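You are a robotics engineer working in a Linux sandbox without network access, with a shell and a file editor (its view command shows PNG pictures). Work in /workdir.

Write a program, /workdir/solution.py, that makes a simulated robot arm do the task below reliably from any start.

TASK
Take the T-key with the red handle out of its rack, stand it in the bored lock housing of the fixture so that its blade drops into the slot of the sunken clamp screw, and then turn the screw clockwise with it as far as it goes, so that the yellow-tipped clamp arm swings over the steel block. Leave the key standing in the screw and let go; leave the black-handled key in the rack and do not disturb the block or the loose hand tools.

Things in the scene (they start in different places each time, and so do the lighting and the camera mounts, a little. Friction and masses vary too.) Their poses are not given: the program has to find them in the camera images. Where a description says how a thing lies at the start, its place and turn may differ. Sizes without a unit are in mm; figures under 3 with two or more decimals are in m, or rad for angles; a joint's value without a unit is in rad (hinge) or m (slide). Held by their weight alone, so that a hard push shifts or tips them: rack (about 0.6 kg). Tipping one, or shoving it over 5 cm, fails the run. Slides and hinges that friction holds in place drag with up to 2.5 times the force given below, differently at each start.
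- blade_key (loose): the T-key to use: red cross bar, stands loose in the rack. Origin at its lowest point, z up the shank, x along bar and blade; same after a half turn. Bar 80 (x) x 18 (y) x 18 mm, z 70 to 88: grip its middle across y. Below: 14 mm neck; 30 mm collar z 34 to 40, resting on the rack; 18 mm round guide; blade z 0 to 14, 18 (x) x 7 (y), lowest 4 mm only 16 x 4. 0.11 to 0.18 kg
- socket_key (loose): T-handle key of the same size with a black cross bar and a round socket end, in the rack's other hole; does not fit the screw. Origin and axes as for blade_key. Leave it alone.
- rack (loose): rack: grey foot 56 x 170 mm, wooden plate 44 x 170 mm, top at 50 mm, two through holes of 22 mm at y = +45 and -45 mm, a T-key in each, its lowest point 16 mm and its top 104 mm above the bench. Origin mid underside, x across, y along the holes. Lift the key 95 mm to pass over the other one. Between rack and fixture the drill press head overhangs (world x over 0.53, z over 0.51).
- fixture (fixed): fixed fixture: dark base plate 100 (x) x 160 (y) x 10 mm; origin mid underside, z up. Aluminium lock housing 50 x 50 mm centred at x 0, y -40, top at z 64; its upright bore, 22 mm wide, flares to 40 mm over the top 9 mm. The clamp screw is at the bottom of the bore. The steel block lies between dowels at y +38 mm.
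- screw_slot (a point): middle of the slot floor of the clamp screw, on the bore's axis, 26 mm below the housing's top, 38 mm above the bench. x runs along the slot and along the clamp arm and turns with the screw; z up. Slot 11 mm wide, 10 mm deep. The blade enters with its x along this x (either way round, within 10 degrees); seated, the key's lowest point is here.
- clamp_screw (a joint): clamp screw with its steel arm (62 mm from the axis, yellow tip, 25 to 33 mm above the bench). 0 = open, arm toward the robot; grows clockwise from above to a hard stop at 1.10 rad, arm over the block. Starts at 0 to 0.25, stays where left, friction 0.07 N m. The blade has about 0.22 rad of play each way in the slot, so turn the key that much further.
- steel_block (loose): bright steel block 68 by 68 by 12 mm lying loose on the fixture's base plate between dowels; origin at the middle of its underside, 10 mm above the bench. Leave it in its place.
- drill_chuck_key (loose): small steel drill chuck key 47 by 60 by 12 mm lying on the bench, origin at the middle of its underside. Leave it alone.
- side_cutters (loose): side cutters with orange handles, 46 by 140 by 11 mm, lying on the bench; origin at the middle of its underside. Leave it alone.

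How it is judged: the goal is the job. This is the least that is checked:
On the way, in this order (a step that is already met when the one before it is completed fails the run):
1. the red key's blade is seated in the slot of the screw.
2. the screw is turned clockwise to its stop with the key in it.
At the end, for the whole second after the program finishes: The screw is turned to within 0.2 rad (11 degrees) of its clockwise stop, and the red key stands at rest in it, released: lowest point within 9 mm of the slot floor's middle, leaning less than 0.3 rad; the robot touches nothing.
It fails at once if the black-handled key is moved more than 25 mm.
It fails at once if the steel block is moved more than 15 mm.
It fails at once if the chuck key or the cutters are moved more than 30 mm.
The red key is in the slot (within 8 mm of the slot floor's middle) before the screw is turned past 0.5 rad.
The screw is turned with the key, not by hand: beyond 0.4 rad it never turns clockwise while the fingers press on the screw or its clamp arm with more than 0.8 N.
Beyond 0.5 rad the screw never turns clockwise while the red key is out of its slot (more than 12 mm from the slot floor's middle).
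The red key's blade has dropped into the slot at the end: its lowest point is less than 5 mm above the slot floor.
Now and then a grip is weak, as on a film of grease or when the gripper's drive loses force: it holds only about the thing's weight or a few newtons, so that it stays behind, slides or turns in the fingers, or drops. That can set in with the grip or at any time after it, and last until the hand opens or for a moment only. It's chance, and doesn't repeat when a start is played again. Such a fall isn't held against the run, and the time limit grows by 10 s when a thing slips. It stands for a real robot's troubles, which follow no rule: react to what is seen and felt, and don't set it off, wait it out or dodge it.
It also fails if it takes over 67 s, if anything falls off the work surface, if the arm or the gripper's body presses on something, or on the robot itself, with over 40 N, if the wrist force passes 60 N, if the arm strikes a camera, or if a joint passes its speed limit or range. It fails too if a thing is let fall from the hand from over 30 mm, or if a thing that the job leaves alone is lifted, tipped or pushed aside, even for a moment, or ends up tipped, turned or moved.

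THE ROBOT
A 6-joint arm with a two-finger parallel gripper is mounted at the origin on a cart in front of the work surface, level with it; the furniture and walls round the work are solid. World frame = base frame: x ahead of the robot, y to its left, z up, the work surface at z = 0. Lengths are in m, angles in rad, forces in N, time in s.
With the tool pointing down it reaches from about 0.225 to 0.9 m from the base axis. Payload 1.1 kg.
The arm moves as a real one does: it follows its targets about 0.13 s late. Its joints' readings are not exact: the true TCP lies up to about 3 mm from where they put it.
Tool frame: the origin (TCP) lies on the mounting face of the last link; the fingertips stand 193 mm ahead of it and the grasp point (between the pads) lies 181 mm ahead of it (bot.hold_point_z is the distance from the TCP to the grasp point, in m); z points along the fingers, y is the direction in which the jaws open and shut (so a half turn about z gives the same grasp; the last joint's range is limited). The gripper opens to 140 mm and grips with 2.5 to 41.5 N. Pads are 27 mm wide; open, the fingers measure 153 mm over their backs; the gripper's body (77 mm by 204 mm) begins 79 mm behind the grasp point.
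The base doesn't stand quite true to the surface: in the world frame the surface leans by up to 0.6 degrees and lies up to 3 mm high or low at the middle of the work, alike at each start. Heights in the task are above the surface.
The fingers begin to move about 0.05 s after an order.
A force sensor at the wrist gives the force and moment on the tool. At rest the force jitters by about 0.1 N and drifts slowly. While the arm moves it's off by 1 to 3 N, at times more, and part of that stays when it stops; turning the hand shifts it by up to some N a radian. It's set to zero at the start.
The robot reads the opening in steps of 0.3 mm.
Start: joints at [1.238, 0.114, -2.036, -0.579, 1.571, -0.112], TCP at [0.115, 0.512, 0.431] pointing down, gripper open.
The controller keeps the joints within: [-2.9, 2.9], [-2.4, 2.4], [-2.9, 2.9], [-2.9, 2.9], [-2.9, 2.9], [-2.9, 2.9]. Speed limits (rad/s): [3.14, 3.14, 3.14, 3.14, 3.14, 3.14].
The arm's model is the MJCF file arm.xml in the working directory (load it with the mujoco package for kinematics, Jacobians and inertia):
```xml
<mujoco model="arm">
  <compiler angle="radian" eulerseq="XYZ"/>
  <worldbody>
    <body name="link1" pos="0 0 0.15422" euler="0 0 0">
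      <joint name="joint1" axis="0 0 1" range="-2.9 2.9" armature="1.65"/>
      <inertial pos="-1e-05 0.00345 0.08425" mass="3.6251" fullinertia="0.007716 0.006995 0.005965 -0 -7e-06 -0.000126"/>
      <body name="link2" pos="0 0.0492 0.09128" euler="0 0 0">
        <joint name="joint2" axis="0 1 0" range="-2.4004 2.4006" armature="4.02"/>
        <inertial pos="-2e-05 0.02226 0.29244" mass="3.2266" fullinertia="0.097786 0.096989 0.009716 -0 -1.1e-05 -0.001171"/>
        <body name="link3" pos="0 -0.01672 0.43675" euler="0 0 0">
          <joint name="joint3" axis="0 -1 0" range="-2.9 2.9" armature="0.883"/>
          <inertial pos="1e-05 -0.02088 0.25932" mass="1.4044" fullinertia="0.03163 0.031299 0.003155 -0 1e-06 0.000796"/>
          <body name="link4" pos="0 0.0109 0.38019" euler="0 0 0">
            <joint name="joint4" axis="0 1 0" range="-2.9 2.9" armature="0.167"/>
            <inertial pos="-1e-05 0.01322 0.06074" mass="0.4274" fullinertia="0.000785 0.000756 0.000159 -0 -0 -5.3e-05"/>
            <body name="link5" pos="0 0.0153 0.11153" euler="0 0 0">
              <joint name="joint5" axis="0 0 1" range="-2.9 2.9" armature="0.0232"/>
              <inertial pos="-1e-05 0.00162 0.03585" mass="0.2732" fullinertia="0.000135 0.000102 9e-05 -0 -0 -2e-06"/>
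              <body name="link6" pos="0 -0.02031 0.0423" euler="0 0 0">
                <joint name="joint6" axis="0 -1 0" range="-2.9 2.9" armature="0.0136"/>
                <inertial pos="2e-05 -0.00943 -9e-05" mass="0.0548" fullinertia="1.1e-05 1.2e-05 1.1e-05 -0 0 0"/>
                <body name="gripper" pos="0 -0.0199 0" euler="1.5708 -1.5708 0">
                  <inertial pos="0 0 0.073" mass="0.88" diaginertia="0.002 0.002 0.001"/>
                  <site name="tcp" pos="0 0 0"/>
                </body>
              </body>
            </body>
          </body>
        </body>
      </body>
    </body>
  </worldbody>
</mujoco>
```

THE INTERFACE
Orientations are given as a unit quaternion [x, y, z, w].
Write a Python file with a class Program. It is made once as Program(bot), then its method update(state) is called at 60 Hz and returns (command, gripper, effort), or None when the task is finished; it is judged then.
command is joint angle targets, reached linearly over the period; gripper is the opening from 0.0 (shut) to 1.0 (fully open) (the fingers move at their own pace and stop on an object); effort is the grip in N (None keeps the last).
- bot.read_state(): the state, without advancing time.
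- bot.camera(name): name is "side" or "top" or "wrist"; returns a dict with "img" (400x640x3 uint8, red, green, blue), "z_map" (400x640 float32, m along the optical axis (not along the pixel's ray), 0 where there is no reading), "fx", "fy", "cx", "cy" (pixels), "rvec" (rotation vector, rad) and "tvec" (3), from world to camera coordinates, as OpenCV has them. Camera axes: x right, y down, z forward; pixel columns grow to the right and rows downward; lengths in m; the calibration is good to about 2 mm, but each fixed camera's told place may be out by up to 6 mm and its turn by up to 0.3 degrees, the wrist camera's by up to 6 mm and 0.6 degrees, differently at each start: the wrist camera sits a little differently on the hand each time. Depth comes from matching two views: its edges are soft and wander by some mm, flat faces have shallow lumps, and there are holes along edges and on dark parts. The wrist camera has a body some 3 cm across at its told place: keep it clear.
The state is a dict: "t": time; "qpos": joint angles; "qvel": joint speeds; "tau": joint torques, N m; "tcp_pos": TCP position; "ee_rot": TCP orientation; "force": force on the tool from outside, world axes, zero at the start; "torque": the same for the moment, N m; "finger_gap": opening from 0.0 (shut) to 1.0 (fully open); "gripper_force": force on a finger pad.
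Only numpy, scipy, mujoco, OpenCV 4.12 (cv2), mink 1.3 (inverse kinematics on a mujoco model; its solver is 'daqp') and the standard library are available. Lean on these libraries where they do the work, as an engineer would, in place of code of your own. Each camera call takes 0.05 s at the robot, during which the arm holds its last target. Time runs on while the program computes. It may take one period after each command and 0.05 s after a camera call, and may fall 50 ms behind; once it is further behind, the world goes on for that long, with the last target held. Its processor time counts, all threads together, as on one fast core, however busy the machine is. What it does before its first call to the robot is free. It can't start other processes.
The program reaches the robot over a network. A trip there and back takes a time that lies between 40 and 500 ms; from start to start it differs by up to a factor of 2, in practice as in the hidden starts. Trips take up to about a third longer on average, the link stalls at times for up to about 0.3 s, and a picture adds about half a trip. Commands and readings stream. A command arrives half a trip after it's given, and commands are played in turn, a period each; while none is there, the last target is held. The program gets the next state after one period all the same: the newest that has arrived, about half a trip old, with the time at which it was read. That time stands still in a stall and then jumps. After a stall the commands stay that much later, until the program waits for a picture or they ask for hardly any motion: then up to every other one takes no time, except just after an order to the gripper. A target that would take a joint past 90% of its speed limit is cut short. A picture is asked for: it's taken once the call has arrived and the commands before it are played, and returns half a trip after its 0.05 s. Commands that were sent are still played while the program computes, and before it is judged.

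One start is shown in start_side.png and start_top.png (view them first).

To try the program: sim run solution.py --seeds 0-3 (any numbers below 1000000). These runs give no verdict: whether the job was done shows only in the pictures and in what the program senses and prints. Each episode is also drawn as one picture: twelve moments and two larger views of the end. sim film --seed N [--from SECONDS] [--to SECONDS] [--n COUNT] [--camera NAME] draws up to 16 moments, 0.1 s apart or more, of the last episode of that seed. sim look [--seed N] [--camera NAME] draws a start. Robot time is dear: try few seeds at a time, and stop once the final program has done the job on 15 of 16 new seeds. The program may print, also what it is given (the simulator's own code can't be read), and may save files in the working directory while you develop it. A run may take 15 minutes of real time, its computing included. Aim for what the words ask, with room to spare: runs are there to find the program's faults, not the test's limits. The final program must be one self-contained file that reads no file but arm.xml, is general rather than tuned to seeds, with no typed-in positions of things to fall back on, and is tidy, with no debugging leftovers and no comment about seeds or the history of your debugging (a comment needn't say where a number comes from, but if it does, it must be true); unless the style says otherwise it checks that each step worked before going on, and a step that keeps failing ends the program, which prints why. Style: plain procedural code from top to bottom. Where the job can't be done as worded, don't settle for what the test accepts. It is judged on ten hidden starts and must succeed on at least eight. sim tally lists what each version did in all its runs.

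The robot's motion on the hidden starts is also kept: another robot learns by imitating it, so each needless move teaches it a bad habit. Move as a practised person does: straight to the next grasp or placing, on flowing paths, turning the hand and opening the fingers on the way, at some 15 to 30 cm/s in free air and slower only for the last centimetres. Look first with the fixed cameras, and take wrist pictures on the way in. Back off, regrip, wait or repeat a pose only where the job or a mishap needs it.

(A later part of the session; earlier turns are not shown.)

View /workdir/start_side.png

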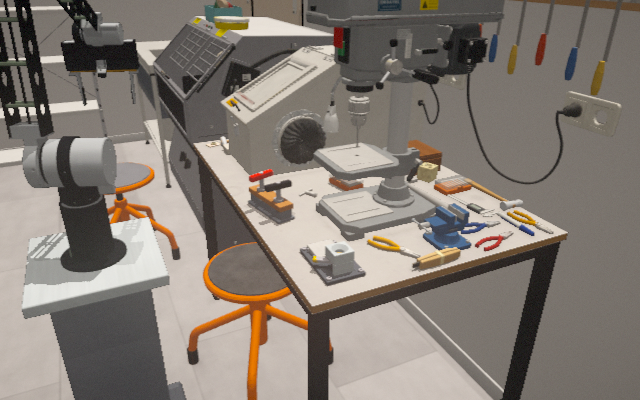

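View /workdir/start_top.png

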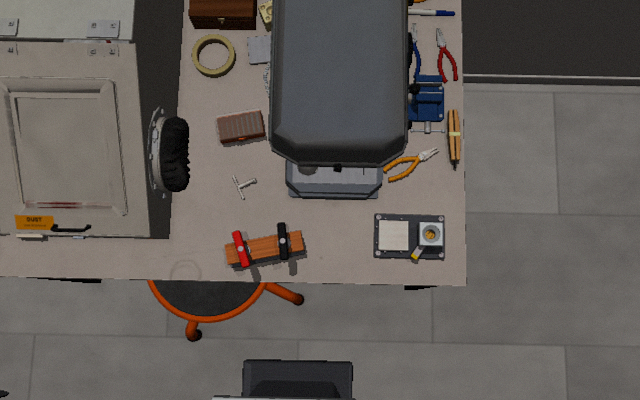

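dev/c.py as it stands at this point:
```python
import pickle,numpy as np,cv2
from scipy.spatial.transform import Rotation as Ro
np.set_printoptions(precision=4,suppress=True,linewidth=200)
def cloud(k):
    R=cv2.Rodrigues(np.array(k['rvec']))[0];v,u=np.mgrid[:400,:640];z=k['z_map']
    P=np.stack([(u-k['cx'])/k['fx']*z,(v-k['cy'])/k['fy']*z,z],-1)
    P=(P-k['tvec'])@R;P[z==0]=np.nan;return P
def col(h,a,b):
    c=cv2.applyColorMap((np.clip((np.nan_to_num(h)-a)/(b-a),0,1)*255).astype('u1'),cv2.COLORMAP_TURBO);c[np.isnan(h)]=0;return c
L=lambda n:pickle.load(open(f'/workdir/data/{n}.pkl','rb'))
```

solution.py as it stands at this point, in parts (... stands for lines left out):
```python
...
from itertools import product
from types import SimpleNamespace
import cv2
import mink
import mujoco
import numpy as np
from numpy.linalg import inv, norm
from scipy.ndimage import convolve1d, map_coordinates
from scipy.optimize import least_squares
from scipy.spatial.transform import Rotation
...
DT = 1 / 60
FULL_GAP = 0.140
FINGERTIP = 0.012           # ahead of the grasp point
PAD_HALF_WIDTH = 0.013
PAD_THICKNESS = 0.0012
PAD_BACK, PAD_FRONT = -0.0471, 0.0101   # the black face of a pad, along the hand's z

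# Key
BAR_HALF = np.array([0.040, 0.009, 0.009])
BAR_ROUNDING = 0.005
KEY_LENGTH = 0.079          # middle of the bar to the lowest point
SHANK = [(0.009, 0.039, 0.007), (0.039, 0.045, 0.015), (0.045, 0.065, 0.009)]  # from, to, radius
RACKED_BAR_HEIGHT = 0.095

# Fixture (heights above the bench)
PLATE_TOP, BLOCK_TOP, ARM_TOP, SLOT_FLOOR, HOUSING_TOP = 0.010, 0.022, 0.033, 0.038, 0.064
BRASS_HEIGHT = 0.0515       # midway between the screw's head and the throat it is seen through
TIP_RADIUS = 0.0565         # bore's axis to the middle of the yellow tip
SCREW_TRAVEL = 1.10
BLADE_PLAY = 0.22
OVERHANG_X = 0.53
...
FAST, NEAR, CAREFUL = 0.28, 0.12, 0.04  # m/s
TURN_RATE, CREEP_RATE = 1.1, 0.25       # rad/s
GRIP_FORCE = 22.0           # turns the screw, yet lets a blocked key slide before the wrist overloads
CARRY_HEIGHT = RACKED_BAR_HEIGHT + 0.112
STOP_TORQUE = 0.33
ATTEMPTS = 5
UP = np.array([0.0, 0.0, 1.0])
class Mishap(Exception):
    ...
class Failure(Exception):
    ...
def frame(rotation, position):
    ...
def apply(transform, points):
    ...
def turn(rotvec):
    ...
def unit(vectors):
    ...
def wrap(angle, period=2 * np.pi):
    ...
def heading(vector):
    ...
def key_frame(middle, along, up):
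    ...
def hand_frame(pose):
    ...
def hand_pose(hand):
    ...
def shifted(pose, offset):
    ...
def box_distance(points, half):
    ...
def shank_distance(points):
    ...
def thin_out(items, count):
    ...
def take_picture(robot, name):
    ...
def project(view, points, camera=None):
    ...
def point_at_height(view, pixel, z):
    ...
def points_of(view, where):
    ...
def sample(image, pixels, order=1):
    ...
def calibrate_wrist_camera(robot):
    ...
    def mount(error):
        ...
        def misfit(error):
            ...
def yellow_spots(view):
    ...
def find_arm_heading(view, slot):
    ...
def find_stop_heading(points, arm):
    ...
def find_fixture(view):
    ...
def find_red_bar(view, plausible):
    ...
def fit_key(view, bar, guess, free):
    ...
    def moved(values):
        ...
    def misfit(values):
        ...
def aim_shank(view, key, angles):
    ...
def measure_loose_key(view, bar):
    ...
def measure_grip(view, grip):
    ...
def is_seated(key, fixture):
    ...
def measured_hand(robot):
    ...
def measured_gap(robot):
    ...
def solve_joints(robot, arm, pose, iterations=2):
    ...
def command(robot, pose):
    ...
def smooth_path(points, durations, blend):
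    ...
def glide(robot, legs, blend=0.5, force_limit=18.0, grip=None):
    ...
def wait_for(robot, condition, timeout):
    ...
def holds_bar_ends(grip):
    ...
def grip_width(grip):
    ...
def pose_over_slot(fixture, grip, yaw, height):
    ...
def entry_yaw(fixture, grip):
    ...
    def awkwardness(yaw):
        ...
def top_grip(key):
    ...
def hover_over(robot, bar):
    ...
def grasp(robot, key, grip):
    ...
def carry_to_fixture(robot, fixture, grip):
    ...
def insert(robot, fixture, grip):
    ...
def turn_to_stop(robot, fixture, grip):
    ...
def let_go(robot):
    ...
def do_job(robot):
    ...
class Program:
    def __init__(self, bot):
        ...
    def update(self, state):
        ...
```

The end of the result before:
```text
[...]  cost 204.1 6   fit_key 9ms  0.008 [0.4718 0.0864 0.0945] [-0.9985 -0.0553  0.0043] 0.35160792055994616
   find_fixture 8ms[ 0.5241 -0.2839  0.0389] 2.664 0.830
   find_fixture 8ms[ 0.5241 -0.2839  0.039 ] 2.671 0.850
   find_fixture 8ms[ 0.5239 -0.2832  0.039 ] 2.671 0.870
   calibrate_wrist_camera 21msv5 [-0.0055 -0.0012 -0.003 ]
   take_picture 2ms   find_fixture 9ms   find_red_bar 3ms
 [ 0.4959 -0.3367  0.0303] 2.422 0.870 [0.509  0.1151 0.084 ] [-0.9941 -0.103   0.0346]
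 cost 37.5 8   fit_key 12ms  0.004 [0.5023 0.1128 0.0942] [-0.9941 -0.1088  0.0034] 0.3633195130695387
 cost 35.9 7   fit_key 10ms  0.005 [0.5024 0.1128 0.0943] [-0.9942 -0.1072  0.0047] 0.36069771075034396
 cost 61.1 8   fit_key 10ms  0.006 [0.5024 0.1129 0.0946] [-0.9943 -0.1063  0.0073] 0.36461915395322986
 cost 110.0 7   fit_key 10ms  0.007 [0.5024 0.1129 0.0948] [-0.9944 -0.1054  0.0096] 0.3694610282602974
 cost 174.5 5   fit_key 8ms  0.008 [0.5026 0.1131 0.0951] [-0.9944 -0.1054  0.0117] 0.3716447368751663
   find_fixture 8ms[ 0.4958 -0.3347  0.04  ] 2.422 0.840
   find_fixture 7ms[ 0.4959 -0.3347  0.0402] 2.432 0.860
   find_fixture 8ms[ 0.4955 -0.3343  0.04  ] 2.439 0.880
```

```bash
cd /workdir; sed -i 's/^BAR_ROUNDING = 0.005/BAR_ROUNDING = 0.0045/' solution.py
cat > dev/wrap.py <<'E'

import pickle as _pk, inspect as _in
np.set_printoptions(precision=4,suppress=True,linewidth=200)
_D={'log':[],'pics':[]};_ph=['']
class _Bot:
    def __init__(s,b):s.b=b;s.hold_point_z=b.hold_point_z;s.read_state=b.read_state
    def camera(s,n):
        k=s.b.camera(n);_D['pics'].append((n,k));return k
def _w(n):
    f=globals().get(n)
    if f is None:return
    def g(r,*a,**k):
        _ph[0]=n;_D.setdefault('ph',[]).append('%s %.1f'%(n,r.state['t']));r.t0=r.state['t']
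        return (yield from f(r,*a,**k))
    globals()[n]=g
for _n in 'hover_over grasp carry_to_fixture insert turn_to_stop let_go pick_up_fallen lay_out'.split():_w(_n)
_mg=measure_grip
def measure_grip(v,g):
    o=_mg(v,g);d=g@inv(o);print('  grip shift mm',d[:3,3]*1e3,'deg',Rotation.from_matrix(d[:3,:3]).as_rotvec(degrees=True));return o
_is=is_seated
def is_seated(k,f):
    _D['f']=f;print('  key-slot mm',(k[:3,3]-f.slot)*1e3,'up',k[:3,2],'yaw-stop %.3f'%wrap(heading(k[:3,0])-f.stop,np.pi),'arm0-stop %.3f'%wrap(f.arm-f.stop));return _is(k,f)
_fa=find_arm_heading
def find_arm_heading(v,s):
    _D['arm']=_fa(v,s);return _D['arm']
_P=Program
def _inject(s,st,c):return c
class Program(_P):
    def __init__(s,b):super().__init__(_Bot(b))
    def update(s,st):
        try:c=super().update(st)
        except Exception:
            import traceback;print(traceback.format_exc());c=None
        if c is not None:c=_inject(s,st,c)
        _D['log'].append((st,s.robot.pose,_ph[0]))
        if c is None:
            n='r_%d'%(abs(_D['pics'][0][1]['tvec'][0])*1e7%1e6)
            if _D.get('arm') and 'f' in _D:print('  final arm-stop %.3f'%wrap(_D['arm']-_D['f'].stop))
            print(' ',n,', '.join(_D.get('ph',[])));_pk.dump(_D,open('/workdir/data/%s.pkl'%n,'wb'))
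        return c
E
cat > dev/go.sh <<'E'
cd /workdir; cat solution.py dev/wrap.py $2 > dev/run.py; sim run dev/run.py --seeds $1 | sed 's/(forces smoothed.*limit)//' | grep -v printed:
E
cat > dev/lg.py <<'E'
from c import *
import sys
d=L(sys.argv[1]);a,b,n=map(float,sys.argv[2:5])
np.set_printoptions(precision=1,floatmode='fixed')
for st,p,ph in d['log'][::int(n)]:
    if a<=st['t']<=b:
        R=Ro.from_quat(st['ee_rot']).as_matrix();print('%.2f %-6s'%(st['t'],ph[:6]),(st['tcp_pos']+.1813*R[:,2])*1e3,'cz %.1f yaw %.3f/%.3f'%(p[2]*1e3,np.arctan2(R[1,0],R[0,0]),p[5]),'F',st['force'],'Tz %.2f gap %.1f gf %.1f'%(st['torque'][2],st['finger_gap']*140,st['gripper_force']))
I=[k['img'] for n,k in d['pics'][2:]];I+=[I[0]*0]*(-len(I)%3)
cv2.imwrite('/workdir/dev/t.png',np.vstack([np.hstack(I[i:i+3]) for i in range(0,len(I),3)])[...,::-1])
E
sh dev/go.sh 0-1; python dev/lg.py r_725813 3 20 6
```

View /workdir/dev/t.png

```text
seed 0: ran (14.21 s)
  peaks : {'wrist_N': 2.79, 'joint_speed': 0.35}
      key-slot mm [-24.0079 377.9535  49.639 ] up [0. 0. 1.] yaw-stop 1.452 arm0-stop 0.950
      grip shift mm [ 0.3158 -0.     -0.0064] deg [-0.     -0.2387  0.    ]
    the bore is not in view
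      grip shift mm [-0.0567  0.      0.0879] deg [ 0.     -0.2125 -0.    ]
    the screw's stop was not felt
      key-slot mm [-0.4025  0.2615 78.7208] up [0. 0. 1.] yaw-stop -0.239 arm0-stop 0.930
    arm 1.3858760513519337 namespace(slot=array([ 0.479 , -0.3212,  0.0398]), arm=np.float64(2.2955190456563077), stop=np.float64(1.365519045656308)) [-0.0004  0.0003  0.0787] -2.014780227713357
      final arm-stop 0.020
      r_725813 hover_over 0.0, grasp 2.9, carry_to_fixture 4.2, insert 6.5, turn_to_stop 8.9, let_go 11.4
seed 1: ran (13.84 s)
  peaks : {'wrist_N': 3.7, 'joint_speed': 0.35}
      key-slot mm [-50.9558 363.8073  57.328 ] up [0. 0. 1.] yaw-stop 1.388 arm0-stop 0.860
      grip shift mm [0.0851 0.     0.1492] deg [-0.     -0.5297 -0.    ]
    the bore is not in view
      grip shift mm [-0.0662 -0.      0.1231] deg [ 0.     -0.1193 -0.    ]
    the screw's stop was not felt
      key-slot mm [-0.023   0.6223 78.8467] up [0. 0. 1.] yaw-stop -0.251 arm0-stop 0.840
    arm 1.8271069442785728 namespace(slot=array([ 0.5242, -0.2839,  0.0388]), arm=np.float64(2.6648252362383156), stop=np.float64(1.824825236238316)) [-0.      0.0006  0.0788] 1.5736935289742535
      final arm-stop 0.002
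      r_775787 hover_over 0.0, grasp 2.7, carry_to_fixture 4.0, insert 6.3, turn_to_stop 8.7, let_go 11.2
seed 0 drawn, picture: /workdir/pics/film_13_0.png
seed 1 drawn, picture: /workdir/pics/film_13_1.png
2 run
3.04 grasp  [465.8  57.0 157.3] cz 157.0 yaw -0.355/-0.356 F [ 3.2 -5.2 -0.1] Tz -0.05 gap 59.9 gf 0.0
3.14 grasp  [466.2  57.0 157.4] cz 154.2 yaw -0.355/-0.356 F [ 3.5 -5.3 -0.2] Tz -0.06 gap 59.9 gf 0.0
3.24 grasp  [466.5  57.0 157.3] cz 143.0 yaw -0.355/-0.354 F [ 3.2 -5.3 -0.1] Tz -0.06 gap 59.9 gf 0.0
3.34 grasp  [467.5  57.0 155.5] cz 127.1 yaw -0.355/-0.352 F [ 3.5 -5.7  0.5] Tz -0.06 gap 59.9 gf 0.0
3.44 grasp  [465.9  57.0 146.1] cz 112.7 yaw -0.355/-0.350 F [ 3.0 -5.4  1.1] Tz -0.06 gap 59.9 gf 0.0
3.53 grasp  [462.8  57.0 132.3] cz 100.8 yaw -0.353/-0.350 F [ 3.8 -5.1 -1.2] Tz -0.05 gap 59.9 gf 0.0
3.64 grasp  [459.9  57.0 115.8] cz 93.7 yaw -0.352/-0.350 F [ 2.3 -5.6 -1.5] Tz -0.07 gap 59.9 gf 0.0
3.74 grasp  [458.9  57.0 103.3] cz 92.4 yaw -0.352/-0.350 F [ 2.8 -5.7 -0.7] Tz -0.05 gap 59.9 gf 0.0
3.84 grasp  [458.4  57.0  95.0] cz 92.4 yaw -0.352/-0.350 F [ 3.4 -5.3 -0.5] Tz -0.05 gap 59.9 gf 0.0
3.94 grasp  [458.4  57.0  92.6] cz 92.4 yaw -0.351/-0.350 F [ 2.9 -5.1 -0.6] Tz -0.05 gap 57.4 gf 0.0
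4.04 grasp  [458.9  57.0  92.9] cz 92.4 yaw -0.351/-0.350 F [ 3.1 -5.0  0.1] Tz -0.05 gap 39.9 gf 0.0
4.14 grasp  [458.9  57.1  92.9] cz 92.4 yaw -0.351/-0.350 F [ 3.2 -4.4  0.3] Tz -0.06 gap 18.3 gf 0.7
4.23 carry_ [458.9  57.1  92.9] cz 92.7 yaw -0.351/-0.350 F [ 3.3 -5.4  0.2] Tz -0.05 gap 18.1 gf 22.0
4.34 carry_ [458.9  57.1  92.9] cz 96.0 yaw -0.351/-0.350 F [ 3.2 -5.4  0.6] Tz -0.05 gap 18.1 gf 22.0
4.44 carry_ [458.8  57.2  92.9] cz 106.5 yaw -0.351/-0.350 F [ 3.5 -5.1 -1.1] Tz -0.04 gap 18.1 gf 22.0
4.54 carry_ [457.1  57.3  94.5] cz 124.2 yaw -0.350/-0.350 F [ 4.3 -4.9 -2.5] Tz -0.08 gap 18.1 gf 22.0
4.64 carry_ [456.3  57.3 103.3] cz 144.9 yaw -0.350/-0.350 F [ 4.6 -5.5 -3.0] Tz -0.05 gap 18.1 gf 22.0
4.74 carry_ [456.5  57.3 119.4] cz 165.9 yaw -0.350/-0.350 F [ 3.4 -6.1 -1.9] Tz -0.06 gap 18.1 gf 22.0
4.84 carry_ [456.9  57.3 139.6] cz 185.5 yaw -0.350/-0.353 F [ 3.0 -5.7 -1.8] Tz -0.06 gap 18.1 gf 22.0
4.94 carry_ [457.3  57.3 160.8] cz 199.6 yaw -0.350/-0.366 F [ 3.9 -5.2 -0.9] Tz -0.05 gap 18.1 gf 22.0
5.04 carry_ [457.8  56.2 180.8] cz 205.9 yaw -0.351/-0.393 F [ 3.0 -5.2 -1.7] Tz -0.05 gap 18.1 gf 22.0
5.14 carry_ [459.3  48.5 196.2] cz 207.0 yaw -0.361/-0.430 F [ 1.3 -5.1 -2.9] Tz -0.07 gap 18.1 gf 22.0
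5.24 carry_ [461.9  31.3 204.3] cz 207.0 yaw -0.385/-0.470 F [ 3.5 -5.8 -0.7] Tz -0.06 gap 18.1 gf 22.0
5.34 carry_ [465.2   7.1 206.7] cz 207.0 yaw -0.420/-0.509 F [ 2.9 -5.3 -1.1] Tz -0.07 gap 18.1 gf 22.0
5.43 carry_ [468.5 -17.7 207.1] cz 207.0 yaw -0.456/-0.548 F [ 2.9 -5.7 -1.8] Tz -0.07 gap 18.1 gf 22.0
5.54 carry_ [472.5 -47.7 207.0] cz 207.0 yaw -0.499/-0.588 F [ 2.8 -5.6 -0.6] Tz -0.05 gap 18.1 gf 22.0
5.64 carry_ [476.0 -75.4 206.9] cz 207.0 yaw -0.538/-0.627 F [ 1.7 -6.1 -1.6] Tz -0.06 gap 18.1 gf 22.0
5.73 carry_ [ 479.1 -100.9  206.9] cz 206.5 yaw -0.574/-0.666 F [ 3.8 -6.9 -0.1] Tz -0.06 gap 18.1 gf 22.0
5.84 carry_ [ 482.7 -130.9  206.9] cz 204.3 yaw -0.617/-0.705 F [ 3.4 -7.2 -2.2] Tz -0.07 gap 18.1 gf 22.0
5.94 carry_ [ 486.2 -158.6  206.5] cz 199.7 yaw -0.656/-0.743 F [ 3.7 -6.4 -0.8] Tz -0.06 gap 18.1 gf 22.0
6.04 carry_ [ 490.1 -186.1  204.7] cz 193.7 yaw -0.695/-0.781 F [ 3.3 -7.0 -0.7] Tz -0.08 gap 18.1 gf 22.0
6.14 carry_ [ 494.0 -213.0  200.4] cz 187.8 yaw -0.734/-0.816 F [ 1.5 -6.3 -1.1] Tz -0.07 gap 18.1 gf 22.0
6.24 carry_ [ 498.5 -239.8  194.6] cz 183.7 yaw -0.772/-0.841 F [ 1.2 -7.3 -1.2] Tz -0.08 gap 18.1 gf 22.0
6.34 carry_ [ 502.8 -264.4  188.5] cz 182.0 yaw -0.806/-0.851 F [ 1.6 -8.1 -1.3] Tz -0.07 gap 18.1 gf 22.0
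6.44 carry_ [ 505.9 -282.8  183.8] cz 181.8 yaw -0.832/-0.853 F [ 1.7 -7.9 -2.6] Tz -0.08 gap 18.1 gf 22.0
6.70 insert [ 508.6 -296.2  182.0] cz 181.8 yaw -0.851/-0.853 F [ 2.3 -6.9 -1.5] Tz -0.07 gap 18.1 gf 22.0
6.81 insert [ 508.8 -296.6  182.3] cz 182.2 yaw -0.851/-0.853 F [ 2.0 -7.1 -1.8] Tz -0.07 gap 18.1 gf 22.0
6.91 insert [ 508.9 -296.7  182.2] cz 184.1 yaw -0.851/-0.853 F [ 1.7 -6.7 -1.8] Tz -0.06 gap 18.1 gf 22.0
7.01 insert [ 508.9 -296.7  182.3] cz 187.4 yaw -0.853/-0.853 F [ 1.5 -7.3 -2.0] Tz -0.07 gap 18.1 gf 22.0
7.11 insert [ 509.4 -293.9  184.1] cz 190.4 yaw -0.855/-0.853 F [ 1.7 -7.0 -1.5] Tz -0.07 gap 18.1 gf 22.0
7.21 insert [ 509.7 -287.2  187.2] cz 191.6 yaw -0.854/-0.853 F [ 1.8 -6.8 -1.6] Tz -0.07 gap 18.1 gf 22.0
7.30 insert [ 510.2 -281.3  190.2] cz 191.8 yaw -0.853/-0.853 F [ 2.0 -7.0 -1.8] Tz -0.07 gap 18.1 gf 22.0
7.58 insert [ 510.3 -276.5  191.9] cz 191.6 yaw -0.852/-0.852 F [ 2.3 -7.1 -1.9] Tz -0.07 gap 18.1 gf 22.0
7.67 insert [ 510.3 -276.4  191.8] cz 188.7 yaw -0.853/-0.852 F [ 2.3 -7.1 -1.7] Tz -0.07 gap 18.1 gf 22.0
7.78 insert [ 510.0 -276.4  191.6] cz 181.2 yaw -0.852/-0.851 F [ 2.6 -6.4 -1.6] Tz -0.07 gap 18.1 gf 22.0
7.87 insert [ 508.2 -279.3  189.7] cz 172.1 yaw -0.849/-0.849 F [ 2.9 -6.3 -0.5] Tz -0.08 gap 18.1 gf 22.0
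7.97 insert [ 501.8 -288.9  182.4] cz 163.1 yaw -0.848/-0.847 F [ 1.6 -7.0 -1.5] Tz -0.07 gap 18.1 gf 22.0
8.07 insert [ 493.5 -300.3  172.7] cz 154.3 yaw -0.848/-0.846 F [ 2.1 -6.0 -1.9] Tz -0.08 gap 18.1 gf 22.0
8.18 insert [ 485.7 -311.6  163.4] cz 145.9 yaw -0.848/-0.846 F [ 1.0 -6.9 -1.5] Tz -0.06 gap 18.1 gf 22.0
8.28 insert [ 480.6 -319.0  154.6] cz 138.4 yaw -0.849/-0.846 F [ 1.9 -7.6 -1.6] Tz -0.06 gap 18.1 gf 22.0
8.38 insert [ 479.1 -321.3  146.3] cz 133.1 yaw -0.848/-0.846 F [ 1.6 -8.1 -1.8] Tz -0.07 gap 18.1 gf 22.0
8.47 insert [ 479.0 -321.4  139.4] cz 129.1 yaw -0.847/-0.846 F [ 1.6 -7.3 -1.8] Tz -0.07 gap 18.1 gf 22.0
8.57 insert [ 479.0 -321.4  133.4] cz 125.1 yaw -0.846/-0.846 F [ 2.1 -7.3 -2.2] Tz -0.09 gap 18.1 gf 22.0
8.68 insert [ 479.1 -321.5  129.4] cz 121.2 yaw -0.846/-0.846 F [ 2.0 -7.1 -1.9] Tz -0.07 gap 18.1 gf 22.0
8.78 insert [ 479.1 -321.5  125.6] cz 118.4 yaw -0.846/-0.846 F [ 2.9 -6.8 -1.6] Tz -0.06 gap 18.1 gf 22.0
8.88 insert [ 479.1 -321.5  121.7] cz 117.8 yaw -0.846/-0.846 F [ 1.8 -6.9 -2.2] Tz -0.07 gap 18.1 gf 22.0
8.97 turn_t [ 479.1 -321.5  119.0] cz 117.8 yaw -0.846/-0.847 F [ 1.6 -7.7 -1.4] Tz -0.07 gap 18.1 gf 22.0
9.07 turn_t [ 479.1 -321.5  117.9] cz 117.8 yaw -0.846/-0.873 F [ 1.8 -7.4 -1.6] Tz -0.08 gap 18.1 gf 22.0
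9.18 turn_t [ 479.2 -321.5  117.9] cz 117.8 yaw -0.849/-0.957 F [ 1.7 -7.1 -1.5] Tz -0.06 gap 18.1 gf 22.0
9.28 turn_t [ 479.2 -321.5  117.9] cz 117.8 yaw -0.878/-1.066 F [ 1.9 -6.8 -1.0] Tz -0.07 gap 18.1 gf 22.0
9.38 turn_t [ 479.1 -321.5  117.9] cz 117.8 yaw -0.951/-1.176 F [ 1.5 -6.9 -1.4] Tz -0.07 gap 18.1 gf 22.0
9.45 turn_t [ 479.1 -321.6  117.9] cz 117.8 yaw -1.024/-1.286 F [ 1.0 -6.8 -1.1] Tz -0.07 gap 18.1 gf 22.0
9.57 turn_t [ 479.0 -321.7  117.9] cz 117.8 yaw -1.150/-1.396 F [ 1.1 -7.1 -1.8] Tz -0.03 gap 18.1 gf 22.0
9.68 turn_t [ 479.0 -321.7  117.9] cz 117.8 yaw -1.222/-1.506 F [ 1.8 -8.8 -1.7] Tz 0.05 gap 18.1 gf 22.0
9.78 turn_t [ 479.0 -321.7  117.9] cz 117.8 yaw -1.317/-1.616 F [ 1.3 -8.4 -2.7] Tz 0.05 gap 18.1 gf 22.0
9.88 turn_t [ 478.9 -321.7  117.9] cz 117.8 yaw -1.423/-1.726 F [ 0.2 -8.1 -1.3] Tz 0.07 gap 18.1 gf 22.0
9.97 turn_t [ 478.8 -321.7  117.9] cz 117.8 yaw -1.532/-1.834 F [-1.4 -7.8 -0.8] Tz 0.08 gap 18.1 gf 22.0
10.07 turn_t [ 478.8 -321.8  117.9] cz 117.8 yaw -1.642/-1.917 F [-0.9 -7.3 -0.6] Tz 0.04 gap 18.1 gf 22.0
10.18 turn_t [ 478.7 -321.8  117.9] cz 117.8 yaw -1.751/-1.955 F [-1.6 -7.7 -0.4] Tz 0.06 gap 18.1 gf 22.0
10.28 turn_t [ 478.6 -321.9  117.9] cz 117.8 yaw -1.850/-1.981 F [-2.6 -8.8 -0.2] Tz 0.04 gap 18.1 gf 22.0
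10.38 turn_t [ 478.6 -321.8  117.8] cz 117.8 yaw -1.917/-2.006 F [-2.5 -8.1  0.1] Tz 0.07 gap 18.1 gf 22.0
10.47 turn_t [ 478.6 -321.8  117.8] cz 117.8 yaw -1.956/-2.031 F [-2.4 -7.5  0.6] Tz 0.06 gap 18.1 gf 22.0
10.57 turn_t [ 478.6 -321.8  117.8] cz 117.8 yaw -1.986/-2.056 F [-2.9 -7.9  0.7] Tz 0.05 gap 18.1 gf 22.0
10.68 turn_t [ 478.6 -321.8  117.8] cz 117.8 yaw -2.012/-2.081 F [-2.7 -8.2  0.4] Tz 0.05 gap 18.1 gf 22.0
10.78 turn_t [ 478.6 -321.7  117.8] cz 117.8 yaw -2.037/-2.106 F [-3.5 -8.4 -0.1] Tz 0.05 gap 18.1 gf 22.0
10.88 turn_t [ 478.6 -321.7  117.8] cz 117.8 yaw -2.062/-2.131 F [-3.6 -8.5 -0.4] Tz 0.05 gap 18.1 gf 22.0
10.97 turn_t [ 478.6 -321.7  117.8] cz 117.8 yaw -2.087/-2.156 F [-3.5 -8.7 -0.6] Tz 0.04 gap 18.1 gf 22.0
11.07 turn_t [ 478.6 -321.7  117.8] cz 117.8 yaw -2.110/-2.181 F [-3.9 -8.3 -0.4] Tz 0.05 gap 18.1 gf 22.0
11.18 turn_t [ 478.6 -321.6  117.8] cz 117.8 yaw -2.137/-2.205 F [-5.2 -8.3 -0.1] Tz 0.05 gap 18.1 gf 22.0
11.28 turn_t [ 478.7 -321.6  117.8] cz 117.8 yaw -2.162/-2.222 F [-5.5 -8.5  0.3] Tz 0.15 gap 18.1 gf 22.0
11.38 turn_t [ 478.7 -321.7  117.8] cz 117.8 yaw -2.186/-2.226 F [-5.2 -9.1 -0.1] Tz 0.23 gap 18.1 gf 22.0
11.47 let_go [ 478.7 -321.7  117.8] cz 117.8 yaw -2.208/-2.226 F [-5.0 -9.1 -1.0] Tz 0.28 gap 18.1 gf 22.0
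11.57 let_go [ 478.7 -321.7  117.8] cz 117.8 yaw -2.220/-2.226 F [-5.1 -9.2 -0.2] Tz 0.30 gap 18.1 gf 22.0
11.68 let_go [ 479.3 -321.1  117.9] cz 117.8 yaw -2.226/-2.226 F [-3.4 -7.7  0.0] Tz -0.08 gap 26.7 gf 0.0
11.78 let_go [ 479.4 -321.0  117.9] cz 117.8 yaw -2.226/-2.226 F [-3.1 -7.4  0.0] Tz -0.07 gap 46.9 gf 0.0
11.88 let_go [ 479.4 -321.1  117.9] cz 120.0 yaw -2.226/-2.226 F [-3.3 -7.6 -0.2] Tz -0.07 gap 58.3 gf 0.0
11.97 let_go [ 479.3 -321.1  117.9] cz 130.5 yaw -2.226/-2.226 F [-3.2 -7.3 -0.2] Tz -0.06 gap 59.9 gf 0.0
12.07 let_go [ 478.8 -320.8  117.8] cz 148.5 yaw -2.226/-2.226 F [-3.1 -7.2 -0.7] Tz -0.05 gap 59.9 gf 0.0
12.18 let_go [ 478.2 -320.3  122.5] cz 165.0 yaw -2.226/-2.226 F [-3.1 -7.5 -1.7] Tz -0.06 gap 59.9 gf 0.0
12.28 let_go [ 478.0 -320.2  136.7] cz 177.1 yaw -2.226/-2.226 F [-3.5 -6.6 -0.7] Tz -0.08 gap 59.9 gf 0.0
12.38 let_go [ 475.8 -318.3  155.0] cz 187.4 yaw -2.226/-2.226 F [-3.1 -7.6 -0.9] Tz -0.07 gap 59.9 gf 0.0
12.47 let_go [ 468.3 -312.2  171.0] cz 194.9 yaw -2.226/-2.226 F [-3.6 -7.2  1.1] Tz -0.07 gap 59.9 gf 0.0
12.57 let_go [ 455.6 -301.8  182.5] cz 197.6 yaw -2.225/-2.226 F [-3.2 -6.2 -0.0] Tz -0.07 gap 59.9 gf 0.0
12.68 let_go [ 443.4 -292.3  192.1] cz 197.8 yaw -2.225/-2.226 F [-4.2 -7.4 -0.1] Tz -0.06 gap 59.9 gf 0.0
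```

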